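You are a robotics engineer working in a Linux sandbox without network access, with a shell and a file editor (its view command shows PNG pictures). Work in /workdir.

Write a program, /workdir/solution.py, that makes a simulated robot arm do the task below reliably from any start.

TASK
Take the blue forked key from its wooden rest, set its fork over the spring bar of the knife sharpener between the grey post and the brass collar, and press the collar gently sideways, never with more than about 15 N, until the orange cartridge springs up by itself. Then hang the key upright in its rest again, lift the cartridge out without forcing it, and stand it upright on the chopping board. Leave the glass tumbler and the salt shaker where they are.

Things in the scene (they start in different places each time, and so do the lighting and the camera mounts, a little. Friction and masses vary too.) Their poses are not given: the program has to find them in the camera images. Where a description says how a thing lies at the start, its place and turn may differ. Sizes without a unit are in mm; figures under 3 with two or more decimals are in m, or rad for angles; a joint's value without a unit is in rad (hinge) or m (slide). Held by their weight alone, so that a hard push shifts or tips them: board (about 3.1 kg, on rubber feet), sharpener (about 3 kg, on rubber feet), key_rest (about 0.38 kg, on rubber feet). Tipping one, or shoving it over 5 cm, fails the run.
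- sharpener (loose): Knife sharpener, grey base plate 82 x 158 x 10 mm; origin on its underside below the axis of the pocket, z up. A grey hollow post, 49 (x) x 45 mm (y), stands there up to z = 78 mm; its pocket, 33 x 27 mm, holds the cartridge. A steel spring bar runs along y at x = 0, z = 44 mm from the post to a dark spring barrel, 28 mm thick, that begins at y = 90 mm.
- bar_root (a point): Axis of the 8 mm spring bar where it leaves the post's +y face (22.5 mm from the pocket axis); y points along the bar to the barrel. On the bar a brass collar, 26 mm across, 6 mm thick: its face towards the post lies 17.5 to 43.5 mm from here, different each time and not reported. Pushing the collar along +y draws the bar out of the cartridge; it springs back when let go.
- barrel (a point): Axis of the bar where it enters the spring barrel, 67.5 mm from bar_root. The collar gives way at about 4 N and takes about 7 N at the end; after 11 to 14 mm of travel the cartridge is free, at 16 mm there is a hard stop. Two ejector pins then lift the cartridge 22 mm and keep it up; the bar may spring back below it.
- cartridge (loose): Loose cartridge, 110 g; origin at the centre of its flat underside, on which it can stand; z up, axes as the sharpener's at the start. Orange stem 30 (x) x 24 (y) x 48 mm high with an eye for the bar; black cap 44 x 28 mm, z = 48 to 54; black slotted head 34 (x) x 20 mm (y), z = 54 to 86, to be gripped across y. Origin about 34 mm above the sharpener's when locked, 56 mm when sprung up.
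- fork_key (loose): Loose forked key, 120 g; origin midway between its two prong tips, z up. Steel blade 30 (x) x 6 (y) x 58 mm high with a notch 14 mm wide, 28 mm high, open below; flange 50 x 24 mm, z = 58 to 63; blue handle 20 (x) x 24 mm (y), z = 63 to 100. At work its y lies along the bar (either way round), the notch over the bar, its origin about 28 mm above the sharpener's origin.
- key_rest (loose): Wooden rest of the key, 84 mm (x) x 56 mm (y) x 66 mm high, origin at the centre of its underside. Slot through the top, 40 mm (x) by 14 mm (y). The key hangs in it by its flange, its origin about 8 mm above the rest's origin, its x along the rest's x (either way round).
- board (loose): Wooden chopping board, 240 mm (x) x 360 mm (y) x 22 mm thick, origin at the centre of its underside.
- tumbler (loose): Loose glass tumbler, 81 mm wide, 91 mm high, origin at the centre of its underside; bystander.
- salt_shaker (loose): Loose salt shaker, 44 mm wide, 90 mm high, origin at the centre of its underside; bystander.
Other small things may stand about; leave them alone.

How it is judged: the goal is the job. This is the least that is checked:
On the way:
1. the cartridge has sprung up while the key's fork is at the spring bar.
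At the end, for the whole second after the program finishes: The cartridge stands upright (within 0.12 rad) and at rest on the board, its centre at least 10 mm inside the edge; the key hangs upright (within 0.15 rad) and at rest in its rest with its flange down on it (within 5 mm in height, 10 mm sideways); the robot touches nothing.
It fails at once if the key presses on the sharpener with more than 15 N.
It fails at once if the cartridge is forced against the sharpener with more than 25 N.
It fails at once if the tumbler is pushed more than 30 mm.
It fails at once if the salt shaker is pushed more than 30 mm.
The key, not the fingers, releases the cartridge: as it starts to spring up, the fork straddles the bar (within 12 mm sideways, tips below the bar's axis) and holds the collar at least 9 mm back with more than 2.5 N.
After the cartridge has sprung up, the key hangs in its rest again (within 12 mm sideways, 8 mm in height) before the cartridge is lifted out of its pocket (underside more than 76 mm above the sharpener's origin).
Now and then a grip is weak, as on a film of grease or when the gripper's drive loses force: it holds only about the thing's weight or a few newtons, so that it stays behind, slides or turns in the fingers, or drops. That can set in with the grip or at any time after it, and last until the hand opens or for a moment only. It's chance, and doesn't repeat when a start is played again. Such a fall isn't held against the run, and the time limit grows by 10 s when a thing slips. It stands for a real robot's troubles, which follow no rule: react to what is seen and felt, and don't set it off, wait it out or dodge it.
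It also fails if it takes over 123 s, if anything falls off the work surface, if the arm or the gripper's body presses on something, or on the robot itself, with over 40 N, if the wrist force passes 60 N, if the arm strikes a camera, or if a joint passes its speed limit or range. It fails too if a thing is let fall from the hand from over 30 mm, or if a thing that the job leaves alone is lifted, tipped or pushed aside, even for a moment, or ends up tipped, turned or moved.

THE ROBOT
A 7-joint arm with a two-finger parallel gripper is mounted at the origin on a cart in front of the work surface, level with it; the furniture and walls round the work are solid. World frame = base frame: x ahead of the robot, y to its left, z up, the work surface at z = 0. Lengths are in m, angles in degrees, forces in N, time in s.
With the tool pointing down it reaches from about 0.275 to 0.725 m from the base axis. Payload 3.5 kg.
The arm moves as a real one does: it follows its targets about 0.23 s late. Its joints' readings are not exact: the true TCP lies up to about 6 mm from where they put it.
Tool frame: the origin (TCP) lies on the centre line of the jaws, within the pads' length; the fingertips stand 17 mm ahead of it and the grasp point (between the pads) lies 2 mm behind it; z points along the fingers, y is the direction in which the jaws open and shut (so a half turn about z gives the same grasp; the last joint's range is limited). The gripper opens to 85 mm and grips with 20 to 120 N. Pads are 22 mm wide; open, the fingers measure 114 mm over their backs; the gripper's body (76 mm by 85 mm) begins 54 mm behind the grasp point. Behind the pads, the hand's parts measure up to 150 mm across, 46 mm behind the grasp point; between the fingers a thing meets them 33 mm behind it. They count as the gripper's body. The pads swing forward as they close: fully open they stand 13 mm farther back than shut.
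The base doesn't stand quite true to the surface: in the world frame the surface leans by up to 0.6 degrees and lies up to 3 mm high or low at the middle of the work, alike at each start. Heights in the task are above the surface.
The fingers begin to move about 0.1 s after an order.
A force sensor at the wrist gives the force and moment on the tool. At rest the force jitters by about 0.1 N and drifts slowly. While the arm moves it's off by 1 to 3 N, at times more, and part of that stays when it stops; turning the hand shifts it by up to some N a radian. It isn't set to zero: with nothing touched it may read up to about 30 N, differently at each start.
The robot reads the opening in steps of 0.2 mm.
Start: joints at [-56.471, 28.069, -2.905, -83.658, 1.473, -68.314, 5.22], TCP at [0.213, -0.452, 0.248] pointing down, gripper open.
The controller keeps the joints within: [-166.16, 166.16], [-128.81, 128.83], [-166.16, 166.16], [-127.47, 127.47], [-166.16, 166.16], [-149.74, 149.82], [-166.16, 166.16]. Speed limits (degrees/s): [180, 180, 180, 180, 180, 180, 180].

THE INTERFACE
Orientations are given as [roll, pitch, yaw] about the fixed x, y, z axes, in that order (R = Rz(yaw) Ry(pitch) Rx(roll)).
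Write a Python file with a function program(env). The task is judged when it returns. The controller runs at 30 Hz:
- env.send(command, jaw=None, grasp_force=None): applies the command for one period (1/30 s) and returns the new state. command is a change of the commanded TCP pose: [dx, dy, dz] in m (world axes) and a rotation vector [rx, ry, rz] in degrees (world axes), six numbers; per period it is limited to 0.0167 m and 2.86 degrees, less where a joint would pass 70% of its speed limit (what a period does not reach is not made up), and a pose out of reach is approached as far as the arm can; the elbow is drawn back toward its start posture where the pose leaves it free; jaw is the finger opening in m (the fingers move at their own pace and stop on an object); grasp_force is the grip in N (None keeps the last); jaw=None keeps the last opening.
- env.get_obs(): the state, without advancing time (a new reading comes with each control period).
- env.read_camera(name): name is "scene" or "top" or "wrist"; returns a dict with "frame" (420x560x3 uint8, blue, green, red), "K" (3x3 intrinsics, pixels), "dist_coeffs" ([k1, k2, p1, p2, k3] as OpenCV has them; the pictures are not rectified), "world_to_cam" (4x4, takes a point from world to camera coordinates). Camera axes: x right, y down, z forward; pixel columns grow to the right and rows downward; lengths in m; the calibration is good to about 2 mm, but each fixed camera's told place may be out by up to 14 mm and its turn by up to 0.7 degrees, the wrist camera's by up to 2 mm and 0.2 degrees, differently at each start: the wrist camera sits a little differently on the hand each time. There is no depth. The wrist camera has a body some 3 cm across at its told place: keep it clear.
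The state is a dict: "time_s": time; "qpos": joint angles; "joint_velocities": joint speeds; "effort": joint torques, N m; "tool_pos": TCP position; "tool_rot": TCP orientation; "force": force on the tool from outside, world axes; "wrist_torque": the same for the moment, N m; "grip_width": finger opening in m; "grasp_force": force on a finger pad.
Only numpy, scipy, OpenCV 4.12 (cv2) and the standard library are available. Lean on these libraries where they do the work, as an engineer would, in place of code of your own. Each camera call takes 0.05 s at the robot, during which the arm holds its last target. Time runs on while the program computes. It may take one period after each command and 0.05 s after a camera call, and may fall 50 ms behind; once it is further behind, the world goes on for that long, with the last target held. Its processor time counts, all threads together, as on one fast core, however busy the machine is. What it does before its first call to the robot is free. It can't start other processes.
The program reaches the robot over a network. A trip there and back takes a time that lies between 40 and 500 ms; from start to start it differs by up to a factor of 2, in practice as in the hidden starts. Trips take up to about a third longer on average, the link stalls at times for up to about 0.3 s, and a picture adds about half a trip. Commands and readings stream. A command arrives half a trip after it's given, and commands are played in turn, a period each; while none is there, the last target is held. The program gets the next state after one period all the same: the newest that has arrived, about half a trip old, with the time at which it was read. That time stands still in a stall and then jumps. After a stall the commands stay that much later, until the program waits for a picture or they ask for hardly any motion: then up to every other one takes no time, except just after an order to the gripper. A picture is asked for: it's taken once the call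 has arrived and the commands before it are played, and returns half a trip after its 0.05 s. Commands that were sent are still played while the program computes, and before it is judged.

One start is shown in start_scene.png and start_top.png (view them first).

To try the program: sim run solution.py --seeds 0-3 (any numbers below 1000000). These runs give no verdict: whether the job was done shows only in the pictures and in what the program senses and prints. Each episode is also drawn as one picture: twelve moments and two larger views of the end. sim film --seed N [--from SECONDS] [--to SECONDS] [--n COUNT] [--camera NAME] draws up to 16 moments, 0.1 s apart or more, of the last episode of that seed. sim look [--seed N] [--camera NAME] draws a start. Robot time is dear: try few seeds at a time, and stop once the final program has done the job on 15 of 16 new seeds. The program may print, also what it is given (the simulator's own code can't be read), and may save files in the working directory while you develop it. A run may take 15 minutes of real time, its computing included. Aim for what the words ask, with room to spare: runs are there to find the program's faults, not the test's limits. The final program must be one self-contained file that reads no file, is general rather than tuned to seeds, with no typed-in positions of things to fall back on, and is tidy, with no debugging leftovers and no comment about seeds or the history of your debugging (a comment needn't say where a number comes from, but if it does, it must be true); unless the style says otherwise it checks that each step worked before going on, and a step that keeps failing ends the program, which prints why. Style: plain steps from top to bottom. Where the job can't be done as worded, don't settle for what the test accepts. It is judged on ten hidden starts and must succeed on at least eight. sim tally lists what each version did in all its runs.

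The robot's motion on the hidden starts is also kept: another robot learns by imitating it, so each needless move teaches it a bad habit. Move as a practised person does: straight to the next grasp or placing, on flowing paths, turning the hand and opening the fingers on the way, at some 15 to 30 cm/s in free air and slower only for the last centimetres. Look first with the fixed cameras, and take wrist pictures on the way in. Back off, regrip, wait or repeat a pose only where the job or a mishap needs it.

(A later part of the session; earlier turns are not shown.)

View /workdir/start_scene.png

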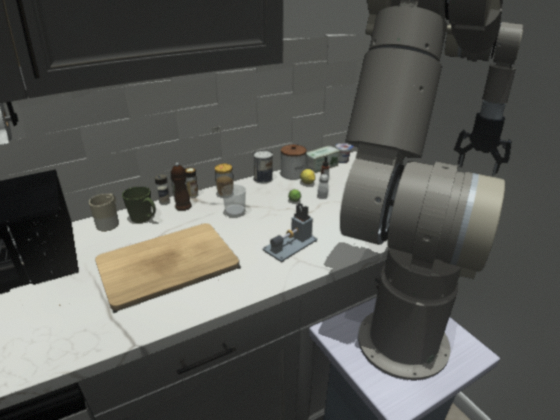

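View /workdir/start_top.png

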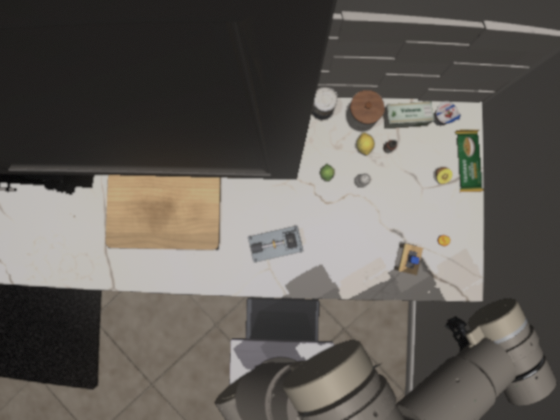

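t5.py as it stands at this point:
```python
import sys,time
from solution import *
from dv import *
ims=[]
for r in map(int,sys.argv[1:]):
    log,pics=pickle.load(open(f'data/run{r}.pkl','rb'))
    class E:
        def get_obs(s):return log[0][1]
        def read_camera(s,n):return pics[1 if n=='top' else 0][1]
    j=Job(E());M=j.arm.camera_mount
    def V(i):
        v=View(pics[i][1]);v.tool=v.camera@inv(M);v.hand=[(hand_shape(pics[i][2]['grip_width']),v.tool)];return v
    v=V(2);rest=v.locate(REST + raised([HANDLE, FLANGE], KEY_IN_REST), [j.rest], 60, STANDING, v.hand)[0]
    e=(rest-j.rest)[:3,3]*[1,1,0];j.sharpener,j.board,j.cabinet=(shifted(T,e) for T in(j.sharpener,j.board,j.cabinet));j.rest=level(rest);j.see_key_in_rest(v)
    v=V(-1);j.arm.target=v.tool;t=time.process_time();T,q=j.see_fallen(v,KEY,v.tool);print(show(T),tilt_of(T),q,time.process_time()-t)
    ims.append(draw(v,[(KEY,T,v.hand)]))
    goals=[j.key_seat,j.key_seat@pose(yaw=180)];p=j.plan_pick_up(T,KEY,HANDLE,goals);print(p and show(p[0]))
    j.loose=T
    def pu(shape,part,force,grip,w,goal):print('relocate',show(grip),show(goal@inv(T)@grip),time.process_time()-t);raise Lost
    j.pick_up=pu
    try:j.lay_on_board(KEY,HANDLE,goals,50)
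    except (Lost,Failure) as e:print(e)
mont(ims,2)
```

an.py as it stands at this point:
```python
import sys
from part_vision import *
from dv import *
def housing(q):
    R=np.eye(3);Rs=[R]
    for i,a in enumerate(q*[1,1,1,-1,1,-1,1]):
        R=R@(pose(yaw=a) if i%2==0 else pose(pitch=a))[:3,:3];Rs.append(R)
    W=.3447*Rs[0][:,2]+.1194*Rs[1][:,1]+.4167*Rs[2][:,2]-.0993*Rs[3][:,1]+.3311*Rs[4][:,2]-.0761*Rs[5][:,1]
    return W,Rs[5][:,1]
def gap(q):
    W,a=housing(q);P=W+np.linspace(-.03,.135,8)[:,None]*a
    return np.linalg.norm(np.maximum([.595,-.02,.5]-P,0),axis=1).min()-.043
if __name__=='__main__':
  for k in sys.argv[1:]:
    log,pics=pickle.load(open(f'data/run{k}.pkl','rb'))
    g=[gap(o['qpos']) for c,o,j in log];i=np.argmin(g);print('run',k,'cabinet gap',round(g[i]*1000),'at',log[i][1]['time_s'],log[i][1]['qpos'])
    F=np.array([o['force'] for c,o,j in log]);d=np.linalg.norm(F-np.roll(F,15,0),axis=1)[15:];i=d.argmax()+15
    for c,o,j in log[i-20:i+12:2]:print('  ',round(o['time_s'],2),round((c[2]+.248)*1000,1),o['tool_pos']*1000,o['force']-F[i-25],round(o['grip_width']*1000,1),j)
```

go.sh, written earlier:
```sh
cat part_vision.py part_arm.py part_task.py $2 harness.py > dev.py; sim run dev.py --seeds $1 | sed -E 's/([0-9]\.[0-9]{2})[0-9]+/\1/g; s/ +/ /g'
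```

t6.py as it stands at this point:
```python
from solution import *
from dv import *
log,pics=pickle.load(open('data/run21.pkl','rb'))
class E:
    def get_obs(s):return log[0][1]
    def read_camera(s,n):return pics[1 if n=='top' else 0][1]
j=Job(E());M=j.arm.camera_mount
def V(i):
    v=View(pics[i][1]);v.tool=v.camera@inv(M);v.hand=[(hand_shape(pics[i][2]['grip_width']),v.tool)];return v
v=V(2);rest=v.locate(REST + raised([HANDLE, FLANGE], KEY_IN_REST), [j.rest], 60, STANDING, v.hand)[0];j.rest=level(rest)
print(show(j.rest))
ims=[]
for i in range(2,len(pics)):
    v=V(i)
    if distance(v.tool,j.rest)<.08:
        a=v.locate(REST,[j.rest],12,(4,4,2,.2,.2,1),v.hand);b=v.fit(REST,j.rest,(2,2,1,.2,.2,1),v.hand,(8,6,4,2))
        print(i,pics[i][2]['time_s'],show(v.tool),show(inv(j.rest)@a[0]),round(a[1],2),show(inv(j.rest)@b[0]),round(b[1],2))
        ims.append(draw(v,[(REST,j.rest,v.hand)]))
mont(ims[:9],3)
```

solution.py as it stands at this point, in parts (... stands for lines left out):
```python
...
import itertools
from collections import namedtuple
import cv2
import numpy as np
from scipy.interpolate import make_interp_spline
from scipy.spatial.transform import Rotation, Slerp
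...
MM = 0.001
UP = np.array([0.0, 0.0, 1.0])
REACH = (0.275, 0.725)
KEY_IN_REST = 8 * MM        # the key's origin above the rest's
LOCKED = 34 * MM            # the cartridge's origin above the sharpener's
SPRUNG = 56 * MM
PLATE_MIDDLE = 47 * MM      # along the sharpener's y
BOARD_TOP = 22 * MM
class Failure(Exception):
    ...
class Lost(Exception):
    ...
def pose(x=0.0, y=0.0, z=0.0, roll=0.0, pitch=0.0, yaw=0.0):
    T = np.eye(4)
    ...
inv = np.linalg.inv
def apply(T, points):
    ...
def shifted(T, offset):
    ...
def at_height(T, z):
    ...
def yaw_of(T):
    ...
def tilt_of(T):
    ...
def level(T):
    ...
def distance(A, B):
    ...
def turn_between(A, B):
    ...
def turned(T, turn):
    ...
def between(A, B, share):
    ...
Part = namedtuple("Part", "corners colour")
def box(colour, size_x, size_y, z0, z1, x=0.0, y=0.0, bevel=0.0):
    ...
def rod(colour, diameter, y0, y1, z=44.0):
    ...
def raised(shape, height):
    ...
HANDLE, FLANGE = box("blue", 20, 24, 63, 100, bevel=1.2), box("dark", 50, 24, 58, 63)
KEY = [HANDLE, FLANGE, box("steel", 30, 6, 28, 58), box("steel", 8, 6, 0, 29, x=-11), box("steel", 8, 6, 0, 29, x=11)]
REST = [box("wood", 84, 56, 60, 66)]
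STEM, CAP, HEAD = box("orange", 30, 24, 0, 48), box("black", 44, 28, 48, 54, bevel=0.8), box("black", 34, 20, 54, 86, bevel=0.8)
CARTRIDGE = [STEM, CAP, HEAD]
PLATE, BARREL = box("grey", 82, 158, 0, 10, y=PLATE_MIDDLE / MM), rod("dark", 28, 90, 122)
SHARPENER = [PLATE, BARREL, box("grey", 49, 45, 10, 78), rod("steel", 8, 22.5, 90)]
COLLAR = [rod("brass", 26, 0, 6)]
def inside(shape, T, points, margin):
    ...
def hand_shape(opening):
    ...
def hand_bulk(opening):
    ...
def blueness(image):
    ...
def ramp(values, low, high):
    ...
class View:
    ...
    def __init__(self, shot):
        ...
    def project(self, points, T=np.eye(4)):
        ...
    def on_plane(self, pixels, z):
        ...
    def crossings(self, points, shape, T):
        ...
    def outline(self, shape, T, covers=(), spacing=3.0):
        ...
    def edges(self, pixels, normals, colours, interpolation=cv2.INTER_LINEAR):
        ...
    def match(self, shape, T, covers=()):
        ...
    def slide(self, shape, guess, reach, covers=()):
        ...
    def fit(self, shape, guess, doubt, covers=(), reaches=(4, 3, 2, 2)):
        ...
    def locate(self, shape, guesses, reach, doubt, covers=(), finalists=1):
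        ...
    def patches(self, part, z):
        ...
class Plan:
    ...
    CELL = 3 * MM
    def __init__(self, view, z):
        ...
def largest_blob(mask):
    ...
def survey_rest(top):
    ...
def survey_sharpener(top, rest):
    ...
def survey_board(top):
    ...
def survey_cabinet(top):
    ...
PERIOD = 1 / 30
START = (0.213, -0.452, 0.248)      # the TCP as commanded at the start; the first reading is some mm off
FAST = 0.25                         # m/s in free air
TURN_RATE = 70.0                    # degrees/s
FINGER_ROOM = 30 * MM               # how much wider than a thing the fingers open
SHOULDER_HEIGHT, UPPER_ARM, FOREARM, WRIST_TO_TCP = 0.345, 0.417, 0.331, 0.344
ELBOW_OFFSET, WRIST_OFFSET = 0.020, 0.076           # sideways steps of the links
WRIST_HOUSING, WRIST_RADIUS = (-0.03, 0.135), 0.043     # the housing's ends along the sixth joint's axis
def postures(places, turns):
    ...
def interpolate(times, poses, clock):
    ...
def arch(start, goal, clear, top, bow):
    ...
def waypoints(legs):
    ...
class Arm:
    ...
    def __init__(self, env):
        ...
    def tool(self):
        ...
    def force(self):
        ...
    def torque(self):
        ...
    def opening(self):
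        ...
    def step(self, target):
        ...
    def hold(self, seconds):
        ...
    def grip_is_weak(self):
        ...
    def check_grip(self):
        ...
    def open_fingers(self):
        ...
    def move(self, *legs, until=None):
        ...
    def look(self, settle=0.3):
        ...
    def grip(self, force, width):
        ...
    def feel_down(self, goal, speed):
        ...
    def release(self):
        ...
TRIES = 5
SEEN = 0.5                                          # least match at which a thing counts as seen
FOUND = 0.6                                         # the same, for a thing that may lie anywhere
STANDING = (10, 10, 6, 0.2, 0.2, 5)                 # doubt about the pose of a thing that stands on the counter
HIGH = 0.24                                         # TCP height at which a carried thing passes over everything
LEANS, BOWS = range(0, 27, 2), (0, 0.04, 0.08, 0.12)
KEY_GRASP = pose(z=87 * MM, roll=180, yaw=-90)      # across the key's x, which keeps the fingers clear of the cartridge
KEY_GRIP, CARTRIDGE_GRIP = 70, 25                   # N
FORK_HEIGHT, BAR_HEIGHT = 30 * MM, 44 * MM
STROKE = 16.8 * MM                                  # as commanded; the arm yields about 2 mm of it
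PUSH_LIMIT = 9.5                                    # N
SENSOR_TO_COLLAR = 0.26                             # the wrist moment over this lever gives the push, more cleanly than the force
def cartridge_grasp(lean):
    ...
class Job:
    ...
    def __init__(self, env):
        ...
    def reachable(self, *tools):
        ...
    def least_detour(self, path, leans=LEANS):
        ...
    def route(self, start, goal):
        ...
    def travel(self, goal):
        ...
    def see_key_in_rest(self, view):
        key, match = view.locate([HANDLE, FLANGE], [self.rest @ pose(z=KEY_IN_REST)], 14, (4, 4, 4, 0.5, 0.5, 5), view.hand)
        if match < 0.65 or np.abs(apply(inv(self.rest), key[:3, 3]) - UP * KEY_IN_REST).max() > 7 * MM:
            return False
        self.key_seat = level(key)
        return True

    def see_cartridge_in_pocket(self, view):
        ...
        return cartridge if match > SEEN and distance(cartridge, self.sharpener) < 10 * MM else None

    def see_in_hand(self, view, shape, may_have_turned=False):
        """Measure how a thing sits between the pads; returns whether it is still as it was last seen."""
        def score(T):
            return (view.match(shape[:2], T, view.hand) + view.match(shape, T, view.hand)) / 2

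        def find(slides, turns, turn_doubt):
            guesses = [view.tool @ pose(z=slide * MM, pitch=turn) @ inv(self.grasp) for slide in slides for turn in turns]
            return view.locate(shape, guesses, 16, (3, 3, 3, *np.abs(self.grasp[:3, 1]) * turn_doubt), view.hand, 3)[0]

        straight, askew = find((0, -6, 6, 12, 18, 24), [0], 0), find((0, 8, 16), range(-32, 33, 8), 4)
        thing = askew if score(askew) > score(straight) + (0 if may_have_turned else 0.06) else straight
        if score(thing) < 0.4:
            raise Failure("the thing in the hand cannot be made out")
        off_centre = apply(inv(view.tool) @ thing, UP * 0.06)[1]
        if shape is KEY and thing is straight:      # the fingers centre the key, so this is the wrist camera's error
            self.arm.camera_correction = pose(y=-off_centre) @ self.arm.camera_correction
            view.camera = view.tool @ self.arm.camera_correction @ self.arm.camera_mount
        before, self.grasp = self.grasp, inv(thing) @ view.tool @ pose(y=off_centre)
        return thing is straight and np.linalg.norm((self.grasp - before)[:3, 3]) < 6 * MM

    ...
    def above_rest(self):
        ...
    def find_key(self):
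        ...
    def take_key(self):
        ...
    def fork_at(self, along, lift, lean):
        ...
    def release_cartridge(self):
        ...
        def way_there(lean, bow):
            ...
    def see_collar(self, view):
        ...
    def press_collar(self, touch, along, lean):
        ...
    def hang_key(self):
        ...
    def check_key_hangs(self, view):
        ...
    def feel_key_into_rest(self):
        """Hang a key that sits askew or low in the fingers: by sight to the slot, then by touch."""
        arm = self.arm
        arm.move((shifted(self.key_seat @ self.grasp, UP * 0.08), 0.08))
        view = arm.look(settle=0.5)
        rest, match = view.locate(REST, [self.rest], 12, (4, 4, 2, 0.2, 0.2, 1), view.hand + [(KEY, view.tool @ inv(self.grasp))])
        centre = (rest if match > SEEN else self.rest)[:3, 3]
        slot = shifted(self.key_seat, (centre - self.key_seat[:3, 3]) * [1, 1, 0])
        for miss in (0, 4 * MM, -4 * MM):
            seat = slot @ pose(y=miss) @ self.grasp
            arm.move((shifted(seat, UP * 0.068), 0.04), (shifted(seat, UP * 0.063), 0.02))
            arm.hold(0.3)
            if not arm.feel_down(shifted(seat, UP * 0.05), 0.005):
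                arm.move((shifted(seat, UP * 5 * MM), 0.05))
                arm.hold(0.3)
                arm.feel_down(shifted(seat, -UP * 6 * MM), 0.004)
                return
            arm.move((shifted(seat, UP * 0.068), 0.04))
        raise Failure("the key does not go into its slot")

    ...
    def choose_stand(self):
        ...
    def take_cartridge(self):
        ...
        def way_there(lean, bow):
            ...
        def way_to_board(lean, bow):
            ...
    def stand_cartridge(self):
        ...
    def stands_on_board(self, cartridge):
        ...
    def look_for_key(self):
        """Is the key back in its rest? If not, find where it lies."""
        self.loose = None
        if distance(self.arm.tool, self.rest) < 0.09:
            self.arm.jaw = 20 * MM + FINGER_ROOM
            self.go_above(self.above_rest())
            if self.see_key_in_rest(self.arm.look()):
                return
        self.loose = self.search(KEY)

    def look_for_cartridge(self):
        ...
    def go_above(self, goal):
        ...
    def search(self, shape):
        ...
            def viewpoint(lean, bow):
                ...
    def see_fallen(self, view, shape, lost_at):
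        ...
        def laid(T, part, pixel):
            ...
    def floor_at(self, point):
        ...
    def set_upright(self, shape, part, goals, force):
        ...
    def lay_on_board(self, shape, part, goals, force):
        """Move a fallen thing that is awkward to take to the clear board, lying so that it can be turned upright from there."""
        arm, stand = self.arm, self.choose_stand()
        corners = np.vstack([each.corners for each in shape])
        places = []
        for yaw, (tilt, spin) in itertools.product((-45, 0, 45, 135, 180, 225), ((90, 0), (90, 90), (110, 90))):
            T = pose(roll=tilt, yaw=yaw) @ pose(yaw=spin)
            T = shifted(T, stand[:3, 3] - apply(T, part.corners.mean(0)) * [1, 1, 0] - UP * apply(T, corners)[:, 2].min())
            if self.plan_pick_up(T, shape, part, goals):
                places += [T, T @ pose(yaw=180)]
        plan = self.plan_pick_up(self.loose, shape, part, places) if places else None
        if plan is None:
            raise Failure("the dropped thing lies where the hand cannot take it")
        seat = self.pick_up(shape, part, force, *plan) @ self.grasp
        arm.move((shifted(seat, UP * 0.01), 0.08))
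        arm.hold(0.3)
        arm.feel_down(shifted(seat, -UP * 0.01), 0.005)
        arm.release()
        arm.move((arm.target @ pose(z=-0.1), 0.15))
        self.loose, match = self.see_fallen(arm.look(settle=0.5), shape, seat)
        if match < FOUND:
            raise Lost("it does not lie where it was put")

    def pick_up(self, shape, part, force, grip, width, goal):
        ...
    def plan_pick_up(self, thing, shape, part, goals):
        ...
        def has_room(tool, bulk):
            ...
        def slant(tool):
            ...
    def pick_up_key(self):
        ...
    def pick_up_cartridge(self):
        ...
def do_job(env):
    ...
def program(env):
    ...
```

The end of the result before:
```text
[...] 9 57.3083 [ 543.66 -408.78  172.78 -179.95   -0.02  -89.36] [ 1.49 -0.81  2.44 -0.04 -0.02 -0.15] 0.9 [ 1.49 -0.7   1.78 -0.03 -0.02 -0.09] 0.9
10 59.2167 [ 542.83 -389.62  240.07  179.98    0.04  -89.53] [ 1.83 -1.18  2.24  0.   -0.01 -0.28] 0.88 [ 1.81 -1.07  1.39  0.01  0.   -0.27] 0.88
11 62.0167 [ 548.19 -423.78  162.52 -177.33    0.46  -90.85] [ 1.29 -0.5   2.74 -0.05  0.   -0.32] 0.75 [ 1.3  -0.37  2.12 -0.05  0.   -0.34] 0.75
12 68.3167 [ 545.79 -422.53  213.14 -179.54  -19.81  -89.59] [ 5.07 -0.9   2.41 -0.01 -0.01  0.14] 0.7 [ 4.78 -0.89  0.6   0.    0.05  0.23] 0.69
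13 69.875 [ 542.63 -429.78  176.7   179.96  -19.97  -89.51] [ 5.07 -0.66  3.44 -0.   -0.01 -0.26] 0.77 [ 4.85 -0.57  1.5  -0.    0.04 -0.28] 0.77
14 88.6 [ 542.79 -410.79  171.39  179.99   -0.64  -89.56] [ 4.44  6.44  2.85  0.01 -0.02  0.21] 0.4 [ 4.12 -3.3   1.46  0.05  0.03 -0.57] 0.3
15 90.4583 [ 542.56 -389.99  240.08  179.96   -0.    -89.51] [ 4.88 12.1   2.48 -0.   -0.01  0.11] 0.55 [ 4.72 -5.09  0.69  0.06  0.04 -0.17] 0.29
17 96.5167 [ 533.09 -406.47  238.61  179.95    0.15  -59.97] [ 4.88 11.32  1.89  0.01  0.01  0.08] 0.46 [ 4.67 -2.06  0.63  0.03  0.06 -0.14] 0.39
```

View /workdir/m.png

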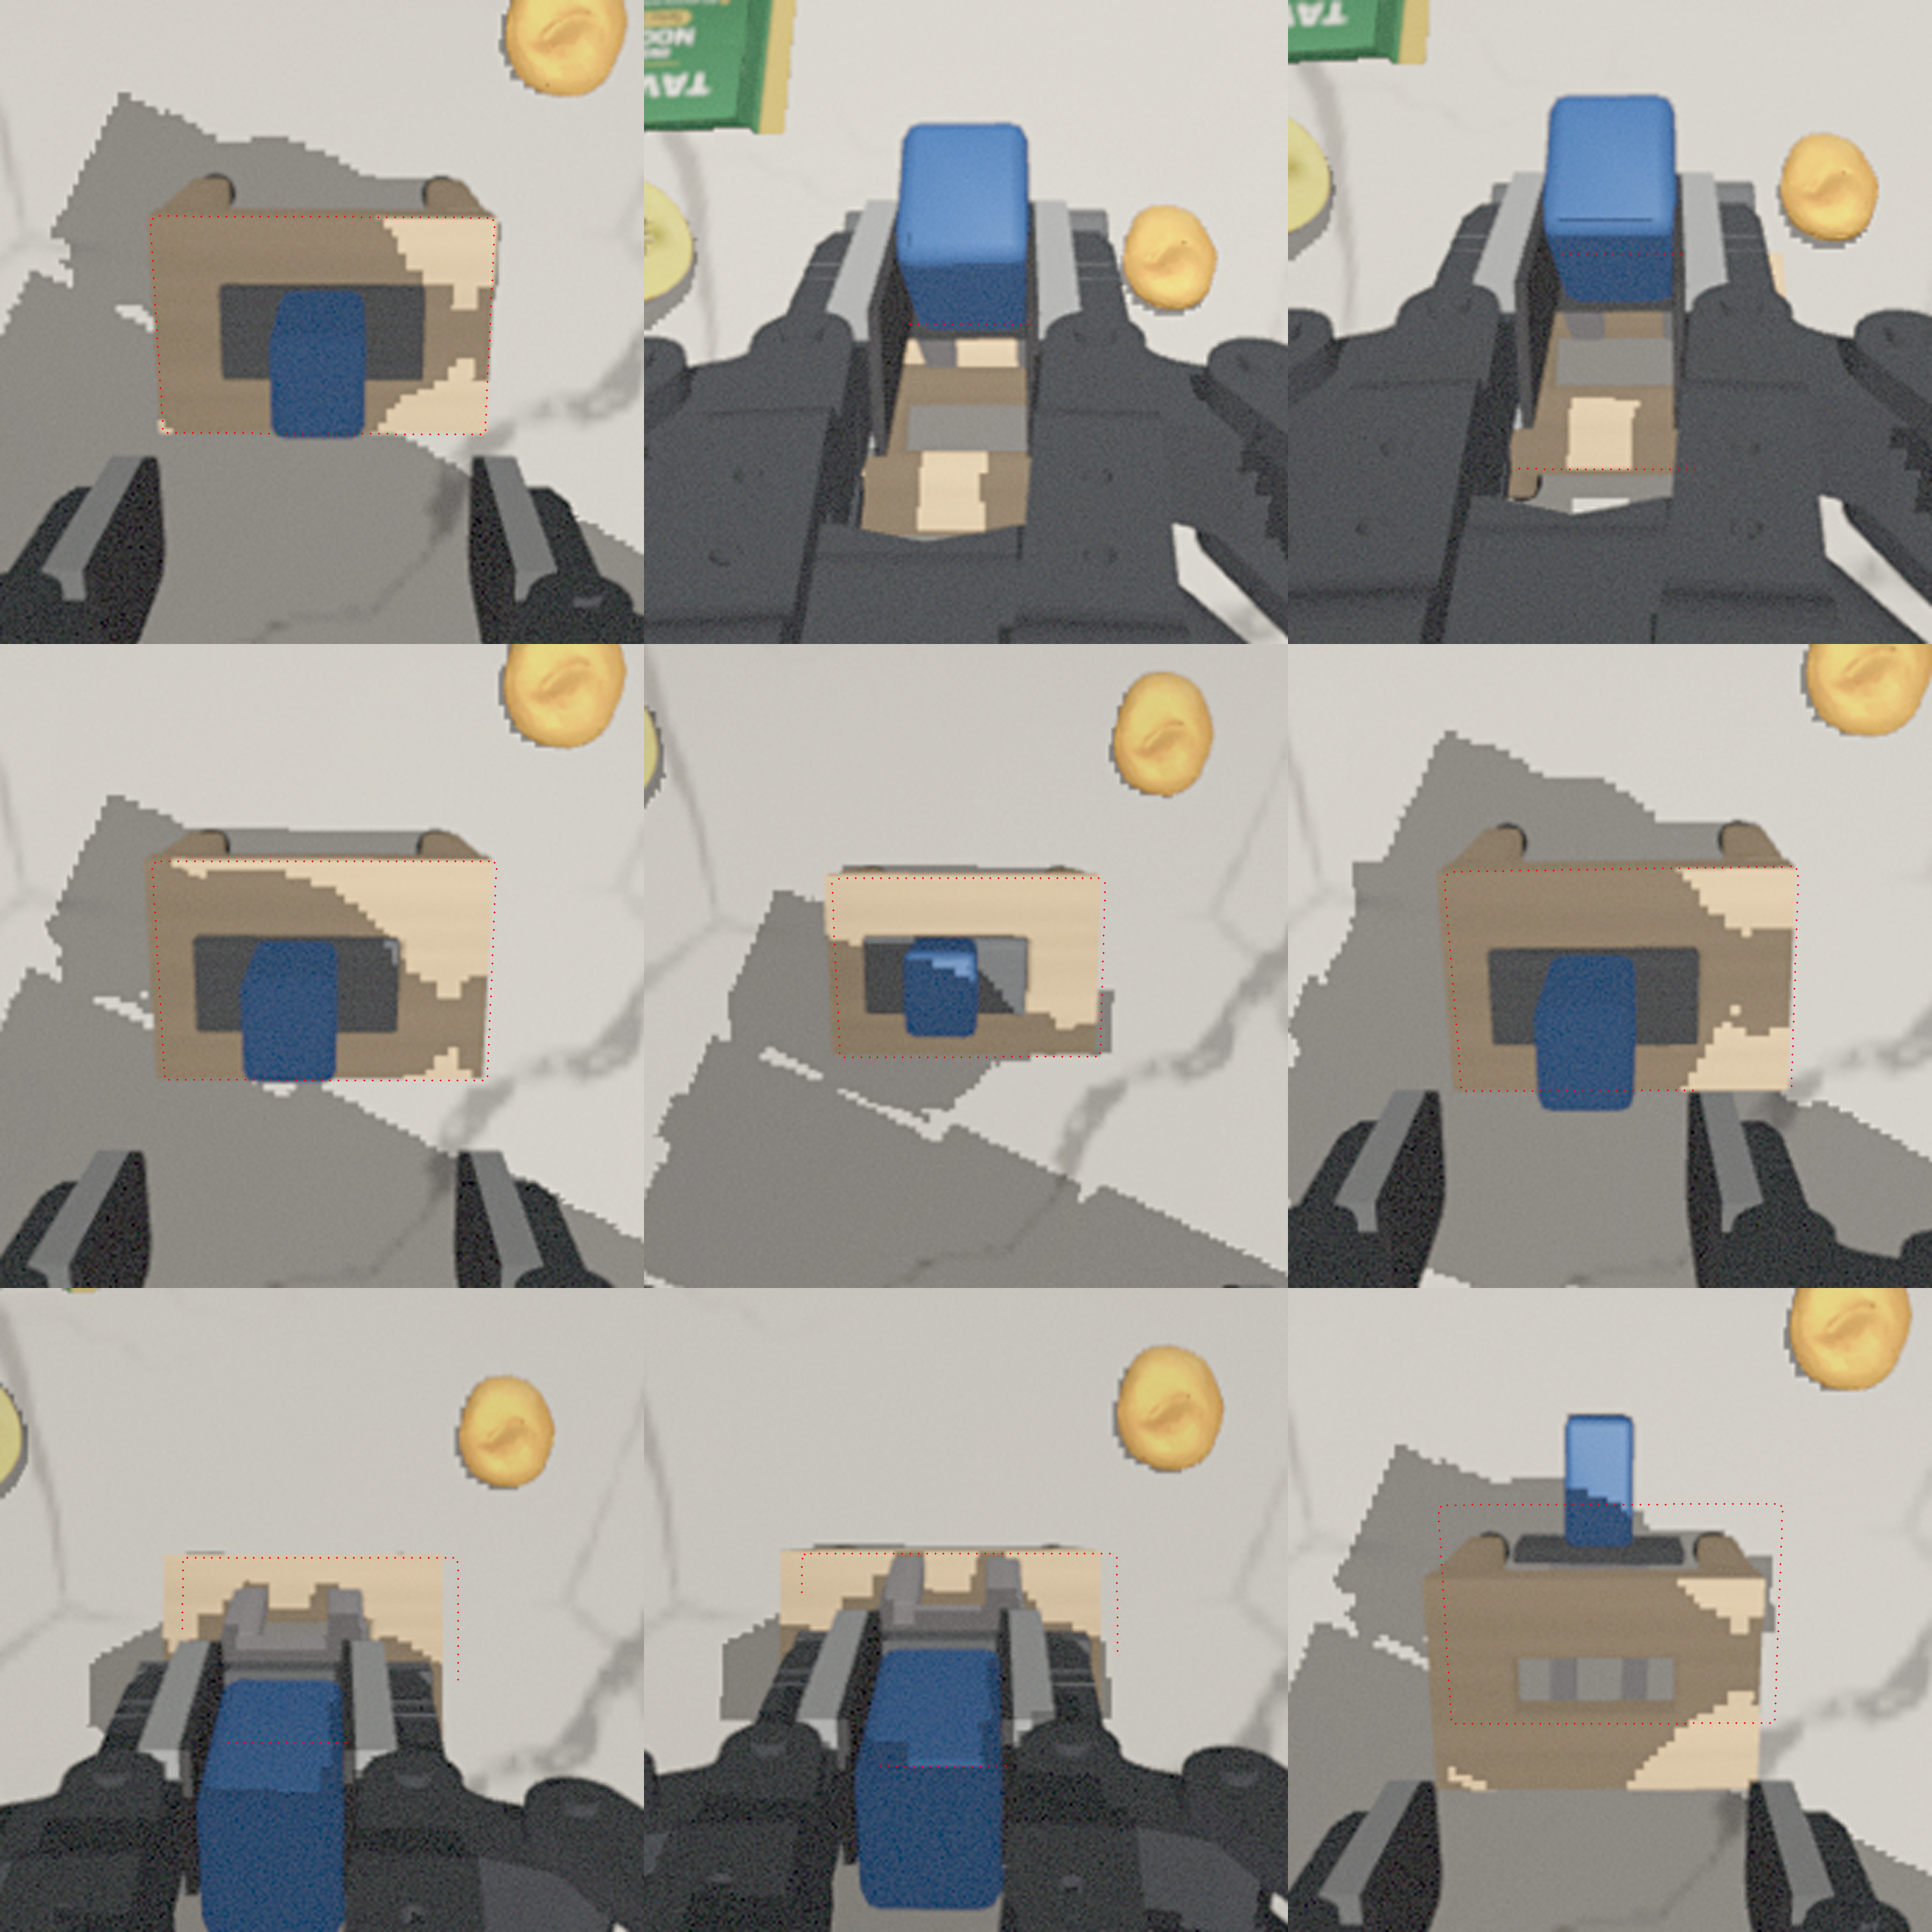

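```bash
cd /workdir && cat >> t6.py <<'E'
ims=[]
for i in (12,13):
    v=V(i)
    for p in range(-40,41,10):
        g=pose(z=.092,roll=180,yaw=-90)@pose(pitch=p)
        T,q=v.locate(KEY,[v.tool@pose(z=s*MM)@inv(g) for s in(-8,0,8,16)],16,(3,3,3,4,0,0),v.hand,3)
        print(i,p,show(inv(T)@v.tool),round(q,2),round(v.match(KEY[:2],T,v.hand),2))
    for p in (-20,0,20):
        j.grasp=pose(z=.092,roll=180,yaw=-90)@pose(pitch=p);r=j.see_in_hand(v,KEY,True);print(' ->',p,r,show(j.grasp),show(v.tool@inv(j.grasp)))
        ims.append(draw(v,[(KEY,v.tool@inv(j.grasp),v.hand)],S=3))
mont(ims,3)
E
python3 t6.py | tail -26; sim film --seed 3 --from 64 --to 88 --n 12 --camera scene
```

View /workdir/m.png

```text
15 90.4583 [ 542.56 -389.99  240.08  179.96   -0.    -89.51] [ 4.88 12.1   2.48 -0.   -0.01  0.11] 0.55 [ 4.72 -5.09  0.69  0.06  0.04 -0.17] 0.29
17 96.5167 [ 533.09 -406.47  238.61  179.95    0.15  -59.97] [ 4.88 11.32  1.89  0.01  0.01  0.08] 0.46 [ 4.67 -2.06  0.63  0.03  0.06 -0.14] 0.39
12 -40 [ -0.77  -1.4   84.99 180.    43.43 -90.  ] 0.23 0.4
12 -30 [ -0.87   3.86  82.5  180.    29.27 -90.  ] 0.25 0.4
12 -20 [ -0.92   3.91  84.29 180.    19.44 -90.  ] 0.26 0.37
12 -10 [  2.3   -0.02  97.19 180.     8.61 -90.  ] 0.28 0.4
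12 0 [ -0.79  -9.63  84.28 180.     2.75 -90.  ] 0.54 0.61
12 10 [ -0.81  -8.51  86.28 180.    -9.48 -90.  ] 0.6 0.66
12 20 [ -0.86  -6.79  88.5  180.   -14.78 -90.  ] 0.58 0.61
12 30 [ -0.89  -2.59  90.33 180.   -30.05 -90.  ] 0.5 0.5
12 40 [ -0.84  -4.04  89.86 180.   -40.74 -90.  ] 0.41 0.41
 -> -20 False [ -0.    -7.77  87.81 180.   -12.21 -90.  ] [ 546.5  -426.45  125.08   -7.61   -0.43    0.56]
 -> 0 False [  0.    -6.76  88.27 180.   -14.72 -90.  ] [ 546.47 -423.63  124.62   -5.09   -0.43    0.56]
 -> 20 False [  0.    -6.79  88.5  180.   -14.78 -90.  ] [ 546.47 -423.52  124.39   -5.03   -0.43    0.56]
13 -40 [ -0.79  -2.63  82.04 180.    43.03 -90.  ] 0.27 0.47
13 -30 [ -0.82  -3.54  83.71 180.    33.1  -90.  ] 0.3 0.5
13 -20 [  -0.91    0.73   83.65 -180.     17.04  -90.  ] 0.32 0.47
13 -10 [ -0.91   2.33  84.39 180.    10.03 -90.  ] 0.31 0.43
13 0 [ -0.82  -6.84  84.72 180.    -0.3  -90.  ] 0.49 0.44
13 10 [ -0.8   -8.48  86.21 180.    -9.54 -90.  ] 0.59 0.66
13 20 [ -0.83  -6.66  87.22 180.   -14.61 -90.  ] 0.61 0.64
13 30 [ -0.88  -2.63  90.05 180.   -30.   -90.  ] 0.51 0.51
13 40 [ -0.81  -4.1   89.56 180.   -40.43 -90.  ] 0.42 0.42
 -> -20 False [ -0.    -8.34  87.28 180.   -10.66 -90.  ] [ 542.62 -435.67   89.22   -9.31    0.04    0.48]
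 -> 0 False [ -0.    -7.08  88.1  180.   -14.01 -90.  ] [ 542.58 -431.9    88.34   -5.97    0.04    0.48]
 -> 20 False [  0.    -6.83  88.24 180.   -14.68 -90.  ] [ 542.58 -431.12   88.2    -5.3     0.04    0.48]
picture: /workdir/pics/part_2_3.png
```

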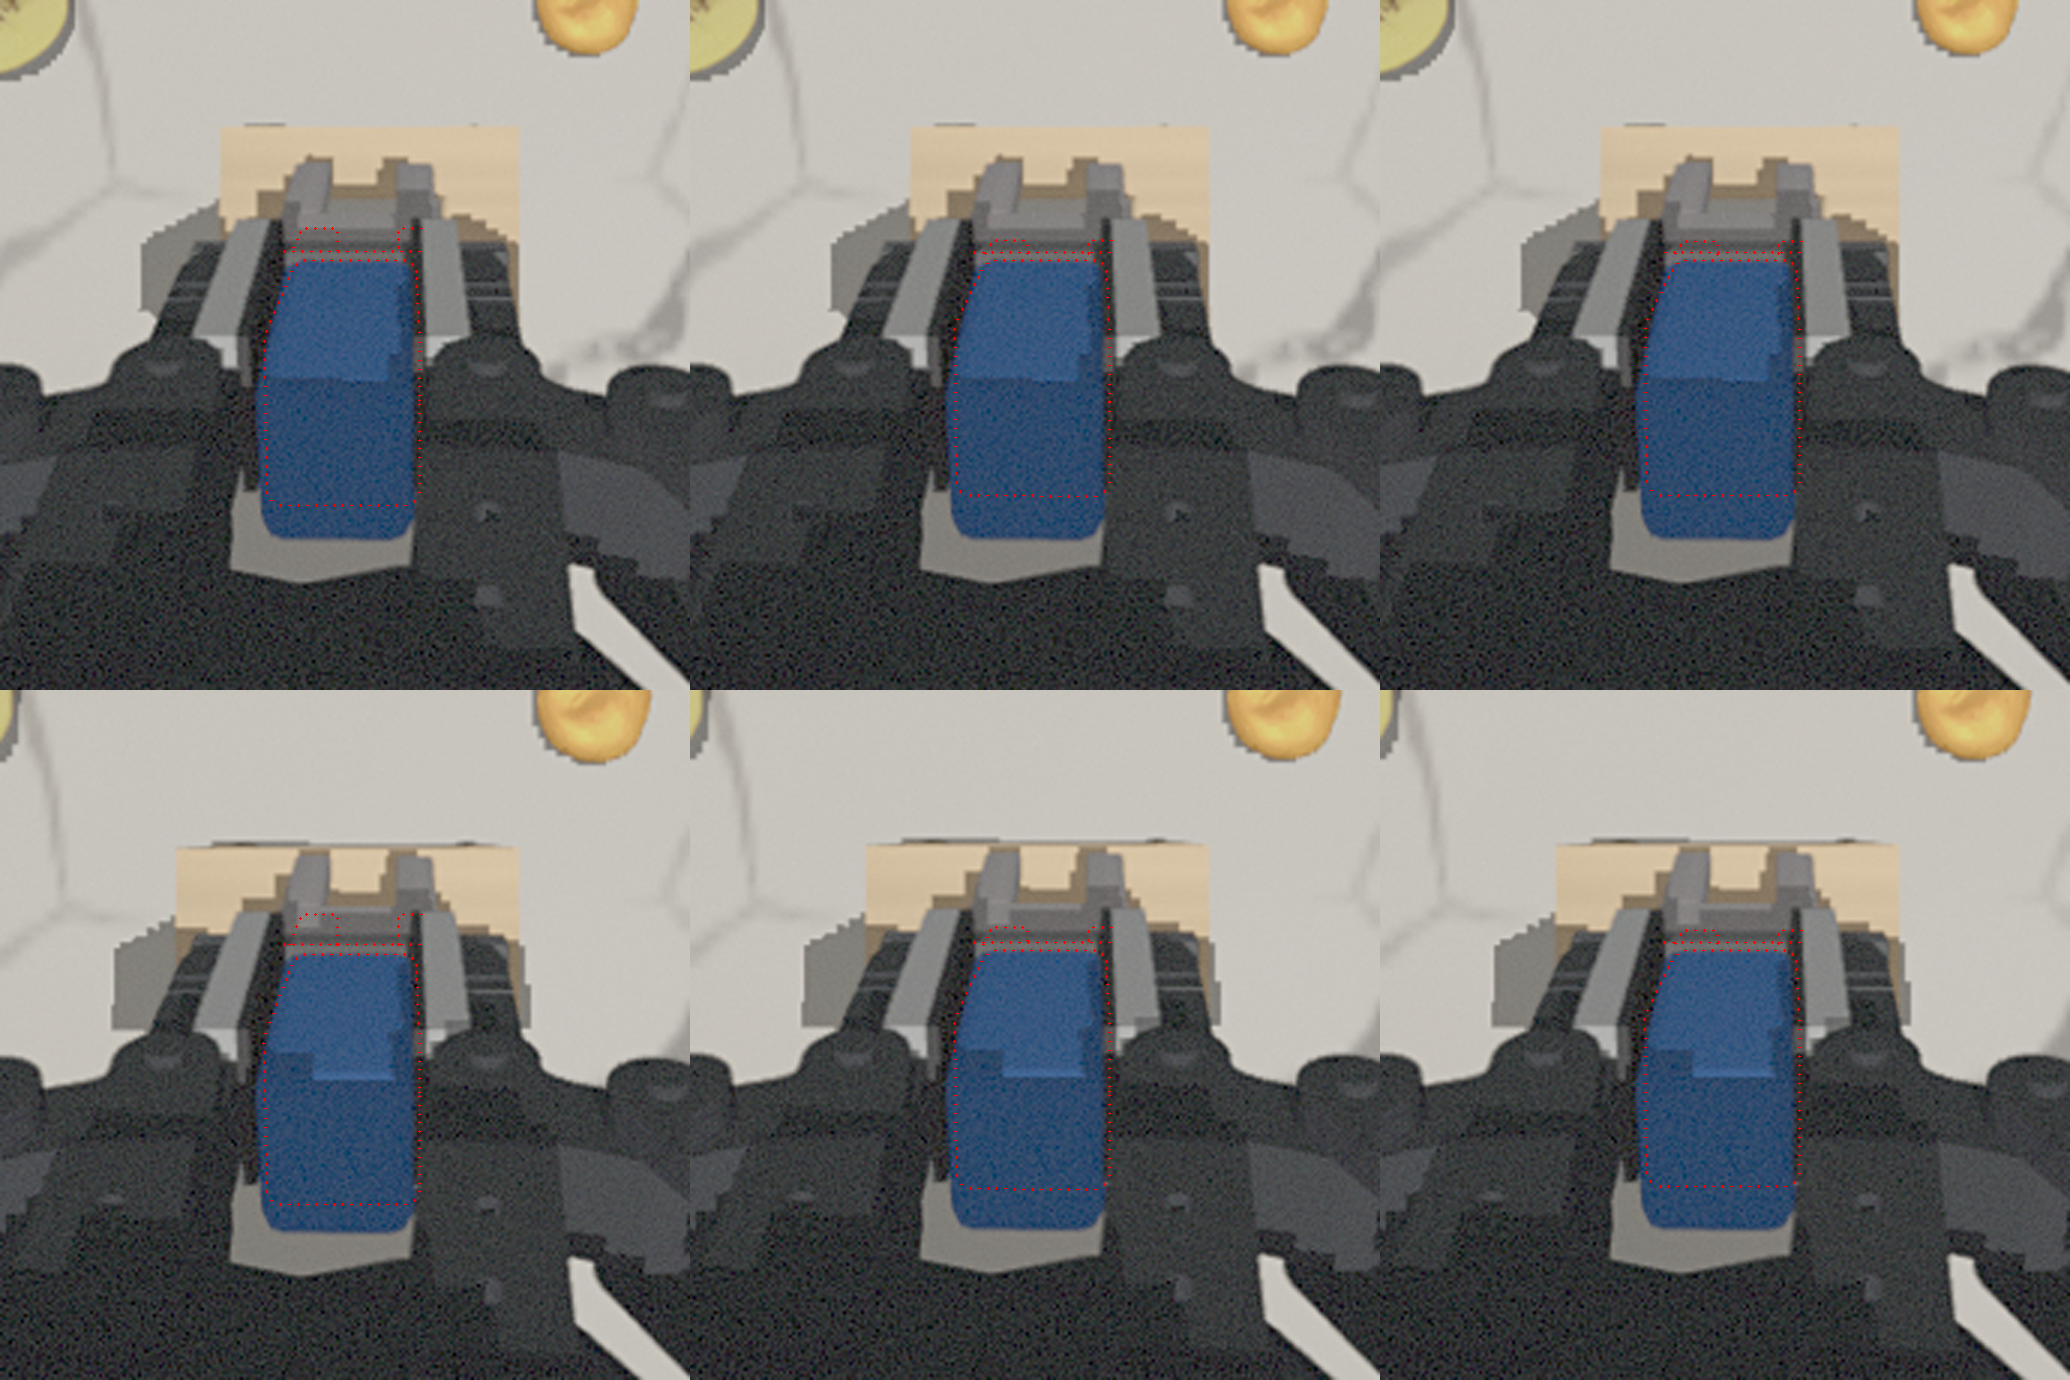

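```bash
cd /workdir && python3 - <<'E'
s=open('part_task.py').read()
def rep(a,b):
    global s
    assert s.count(a)==1,a
    s=s.replace(a,b)
rep('''        straight, askew = find((0, -6, 6, 12, 18, 24), [0], 0), find((0, 8, 16), range(-32, 33, 8), 4)
''','''        straight = find((0, -6, 6, 12, 18, 24), [0], 0)
        askew = find(range(-16 if may_have_turned else 0, 17, 8), range(-32, 33, 8), 4)
''')
rep('''        key, match = view.locate([HANDLE, FLANGE], [self.rest @ pose(z=KEY_IN_REST)], 14, (4, 4, 4, 0.5, 0.5, 5), view.hand)
        if match < 0.65 or np.abs(apply(inv(self.rest), key[:3, 3]) - UP * KEY_IN_REST).max() > 7 * MM:
            return False
''','''        hanging = self.rest @ pose(z=KEY_IN_REST)
        key, match = view.locate([HANDLE, FLANGE], [hanging], 20, (4, 4, 4, 0.5, 0.5, 5), view.hand)
        if match < 0.65 or distance(key, hanging) > 10 * MM or abs((key - hanging)[2, 3]) > 7 * MM:
            return False
''')
rep('''        rest, match = view.locate(REST, [self.rest], 12, (4, 4, 2, 0.2, 0.2, 1), view.hand + [(KEY, view.tool @ inv(self.grasp))])
        centre = (rest if match > SEEN else self.rest)[:3, 3]
        slot = shifted(self.key_seat, (centre - self.key_seat[:3, 3]) * [1, 1, 0])
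''','''        rest, match = view.fit(REST, self.rest, (2, 2, 1, 0.2, 0.2, 1), view.hand + [(KEY, view.tool @ inv(self.grasp))], (8, 6, 4, 2))
        slot = at_height(level(rest) if match > SEEN else self.rest, self.key_seat[2, 3])
''')
rep('''            if self.see_key_in_rest(self.arm.look()):
                return
''','''            view = self.arm.look()
            rest, match = view.locate(REST, [self.rest], 40, STANDING, view.hand)
            if match > FOUND:
                self.rest = at_height(level(rest), self.rest[2, 3])
            if self.see_key_in_rest(view):
                return
''')
rep("(-45, 0, 45, 135, 180, 225)","(-45, -25, 0, 25, 45, 135, 155, 180, 205, 225)")
open('part_task.py','w').write(s)
E
cat part_vision.py part_arm.py part_task.py > solution.py; python3 t6.py | grep -- '->'; python3 t5.py 17 2>&1 | tail -5
```

```text
 -> -20 False [  0.   -11.24  84.88 180.    -2.13 -90.  ] [ 546.58 -437.6   128.86  -17.68   -0.43    0.56]
 -> 0 False [  0.    -5.88  87.32 180.   -16.56 -90.  ] [ 546.44 -421.61  125.63   -3.26   -0.43    0.56]
 -> 20 False [  0.   -10.24  83.76 180.    -2.41 -90.  ] [ 546.57 -437.81  130.16  -17.4    -0.43    0.56]
 -> -20 False [ -0.   -10.75  84.1  180.    -0.36 -90.  ] [ 542.72 -447.88   93.87  -19.61    0.04    0.48]
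 -> 0 False [ -0.    -5.86  87.   180.   -16.66 -90.  ] [ 542.56 -428.95   89.51   -3.31    0.04    0.48]
 -> 20 False [ -0.    -6.66  87.22 180.   -14.61 -90.  ] [ 542.58 -431.31   89.24   -5.37    0.04    0.48]
[ 545.56 -323.21   15.89   92.05    2.43 -170.89] 92.04799981307849 0.8558879494667053 1.5511504600000001
None
the dropped thing lies where the hand cannot take it
```

```bash
cd /workdir && python3 - <<'E'
s=open('part_task.py').read()
def rep(a,b):
    global s
    assert s.count(a)==1,a
    s=s.replace(a,b)
rep('''        def find(slides, turns, turn_doubt):
            guesses = [view.tool @ pose(z=slide * MM, pitch=turn) @ inv(self.grasp) for slide in slides for turn in turns]
            return view.locate(shape, guesses, 16, (3, 3, 3, *np.abs(self.grasp[:3, 1]) * turn_doubt), view.hand, 3)[0]

        straight = find((0, -6, 6, 12, 18, 24), [0], 0)
        askew = find(range(-16 if may_have_turned else 0, 17, 8), range(-32, 33, 8), 4)
''','''        def find(asides, slides, turns, turn_doubt):
            guesses = [view.tool @ pose(x=aside * MM, z=slide * MM, pitch=turn) @ inv(self.grasp)
                       for aside, slide, turn in itertools.product(asides, slides, turns)]
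            doubt = (3, 3, 3, *np.abs(self.grasp[:3, 1]) * turn_doubt)
            return view.locate(shape, guesses, 16, doubt, view.hand, 3 * len(asides))[0]

        asides, slides = ((-8, 0, 8), (-8, 0, 8, 16)) if may_have_turned else ([0], (0, 8, 16))
        straight, askew = find([0], (0, -6, 6, 12, 18, 24), [0], 0), find(asides, slides, range(-32, 33, 8), 4)
''')
open('part_task.py','w').write(s)
E
cat part_vision.py part_arm.py part_task.py > solution.py; time python3 t6.py | grep -- '->'
for y in "(-30, 30, 150, 210)" "range(-45, 315, 15)"; do sed "s/(-45, -25, 0, 25, 45, 135, 155, 180, 205, 225)/$y/" solution.py > s2.py; sed 's/from solution/from s2/' t5.py > t7.py; python3 t7.py 17 | tail -3; done
```

```text
 -> -20 False [  0.   -11.53  84.73 180.     1.66 -90.  ] [ 546.62 -442.81  130.08  -21.48   -0.43    0.56]
 -> 0 False [ -0.   -11.31  84.51 180.     1.44 -90.  ] [ 546.62 -442.62  130.28  -21.25   -0.43    0.56]
 -> 20 False [  0.   -11.46  84.58 180.     1.67 -90.  ] [ 546.62 -442.84  130.25  -21.49   -0.43    0.56]
 -> -20 False [ -0.   -11.45  84.52 180.     1.77 -90.  ] [ 542.74 -450.46   93.95  -21.74    0.04    0.48]
 -> 0 False [ -0.   -11.41  84.52 180.     1.62 -90.  ] [ 542.74 -450.28   93.91  -21.59    0.04    0.48]
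 -> 20 False [ -0.   -11.45  84.52 180.     1.77 -90.  ] [ 542.74 -450.46   93.95  -21.74    0.04    0.48]
[ 545.56 -323.21   15.89   92.05    2.43 -170.89] 92.04799981307849 0.8558879494667053 2.0607990739999997
None
the dropped thing lies where the hand cannot take it
None
relocate [ 531.14 -232.41   28.6   177.44  -17.93   99.9 ] [ 465.17  321.68   49.98 -180.    -20.    105.  ] 15.074640903000002


real	0m10.809s
user	0m9.760s
sys	0m1.645s
```

```bash
cd /workdir && python3 - <<'E'
s=open('part_task.py').read()
def rep(a,b):
    global s
    assert s.count(a)==1,a
    s=s.replace(a,b)
rep('''        places = []
        for yaw, (tilt, spin) in itertools.product((-45, -25, 0, 25, 45, 135, 155, 180, 205, 225), ((90, 0), (90, 90), (110, 90))):
            T = pose(roll=tilt, yaw=yaw) @ pose(yaw=spin)
''','''        spin = 0 if abs(self.loose[2, 1]) > abs(self.loose[2, 0]) else 90       # the same side down as now
        places = []
        for yaw in range(0, 360, 15):
            T = pose(roll=110 if spin and tilt_of(self.loose) > 100 else 90, yaw=yaw) @ pose(yaw=spin)
''')
open('part_task.py','w').write(s)
E
cat part_vision.py part_arm.py part_task.py > solution.py; python3 t5.py 17 19 2>&1| tail -8
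(cat inj_base.py; echo "WHEN=lambda j,a: j.sprung and j.stand is not None and distance(a.target,j.sharpener)>.12") > injB.py; sh go.sh 47 injB.py
```

```text
[ 545.56 -323.21   15.89   92.05    2.43 -170.89] 92.04799981307849 0.8558879494667053 1.6181468299999997
None
relocate [ 531.14 -232.41   28.6   177.44  -17.93   99.9 ] [ 465.17  321.68   49.98 -180.    -20.    105.  ] 7.879642394

[ 337.36 -258.16   45.44 -179.13  -69.61    3.52] 110.386912298741 0.842086911201477 1.6015642920000008
None
relocate [ 423.33 -251.47   21.39  179.7    -0.39 -175.66] [464.56 321.37  43.57 180.     0.   -75.  ] 5.296199011000001

seed 47: ran (30.92 s, 1.62 s of it while the program computed)
 peaks (forces smoothed over 0.04 s; joint_speed as a share of its limit): {'wrist_N': 11.45, 'joint_speed': 0.34}
 printed:
 [3.8] see_key_in_rest (True, ([ 0. , -0. , 6.8, 0. , 0. , 0. ]), 0.93)
 [6.0] least_detour (22, 0)
 [8.7] see_in_hand (True, ([ 0. , 1.8, -0.7, 0. , 0. , 0. ]), [0.76, 0.78])
 [8.7] see_collar (58.8, ([ 626. , -219.7, -1.8, 0. , 0. , -20.9]), [0.76, 0.58])
 [13.8] see_in_hand (True, ([-0. , 0. , -0.4, 0. , 0. , -0. ]), [0.81, 0.8])
 [13.8] see_cartridge_in_pocket (([-2.5, -2. , 58.3, 0.6, 1.6, 0.3]), 0.91)
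 [17.4] see_in_hand (True, ([-0. , 0. , 0.2, -0. , 0. , 0. ]), [0.86, 0.87])
 [20.1] see_key_in_rest (True, ([ 0.3, 0.8, 6.5, 0. , 0. , -0.4]), 0.94)
 The cartridge has sprung up and the key hangs in its rest.
 [20.1] least_detour (10, 0.12)
 [20.1] least_detour (10, 0)
 [22.5] see_cartridge_in_pocket (([-1. , -1.6, 57.2, 0.2, -0.9, -0.1]), 0.94)
 INJECT drop 25.52 [ 524.2 -140.2 185. ]
 Looking for the cartridge: it slipped out of the fingers.
 [26.5] least_detour (0, 0)
 [28.9] see_cartridge_in_pocket (None, 0.0)
 [28.9] see_fallen (([ 520.6, -193.5, 0.9, -3.2, -2.5, 78.1]), 0.3)
 [28.9] least_detour (0, 0)
 Stopped: the arm has no way to where it must go.
 saved run 22
seed 47 drawn, picture: /workdir/pics/film_25_47.png
1 run
```

View /workdir/pics/film_25_47.png

```bash
cd /workdir && python3 an.py 22 | head -1; python3 -c "
import pickle,cv2
l,p=pickle.load(open('data/run22.pkl','rb'));cv2.imwrite('m.png',cv2.resize(p[-1][1]['frame'],None,fx=2,fy=2))"
```

View /workdir/m.png

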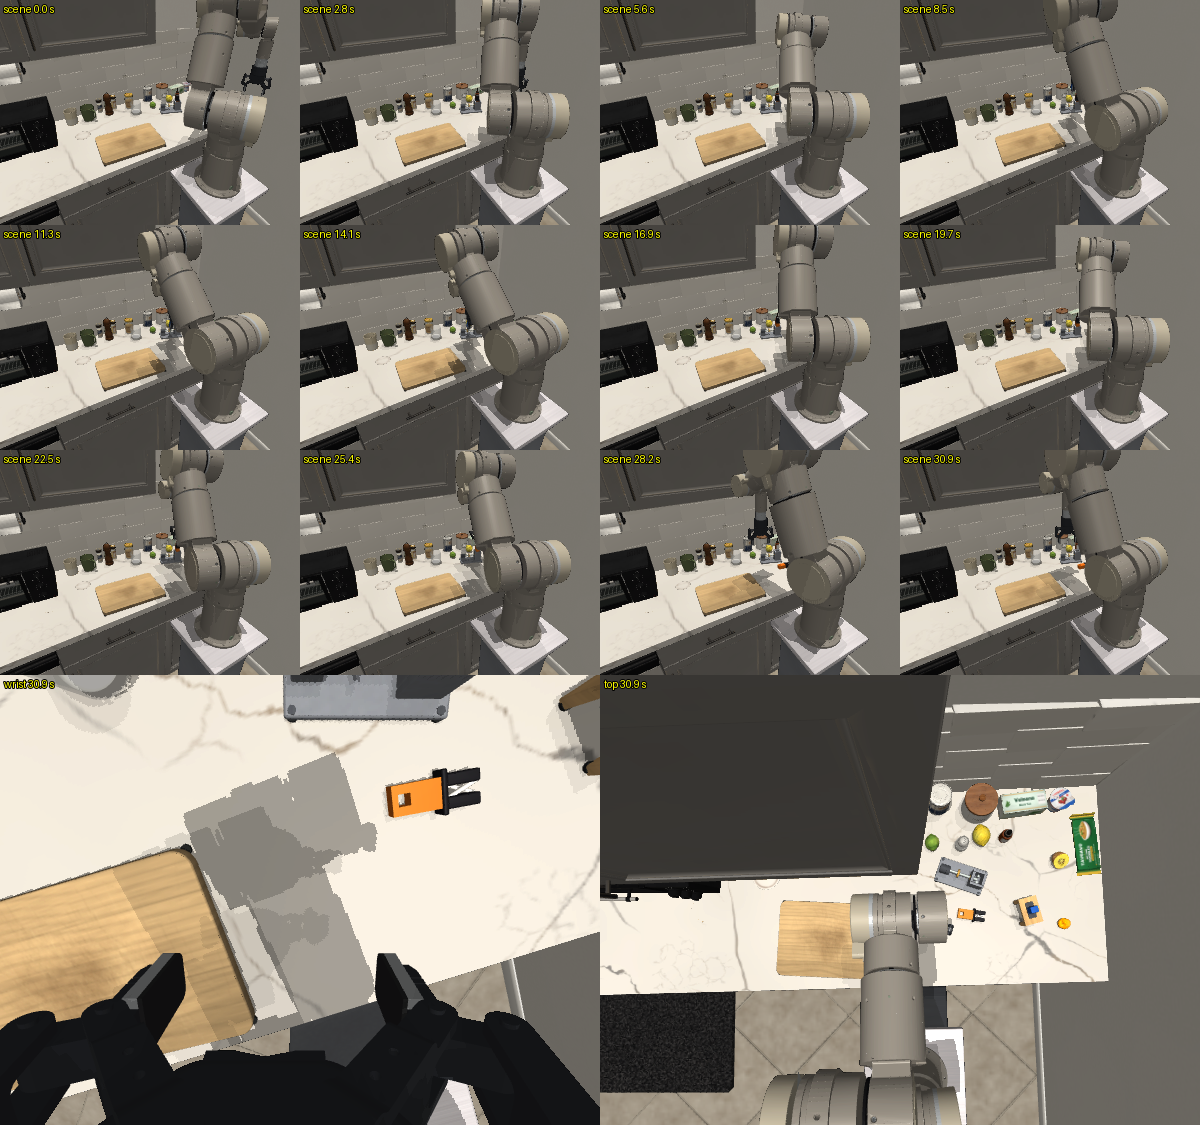

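```text
run 22 cabinet gap 1 at 25.6333 [-16.77  40.99   5.35 -74.98  -5.9  -54.23  10.45]
```

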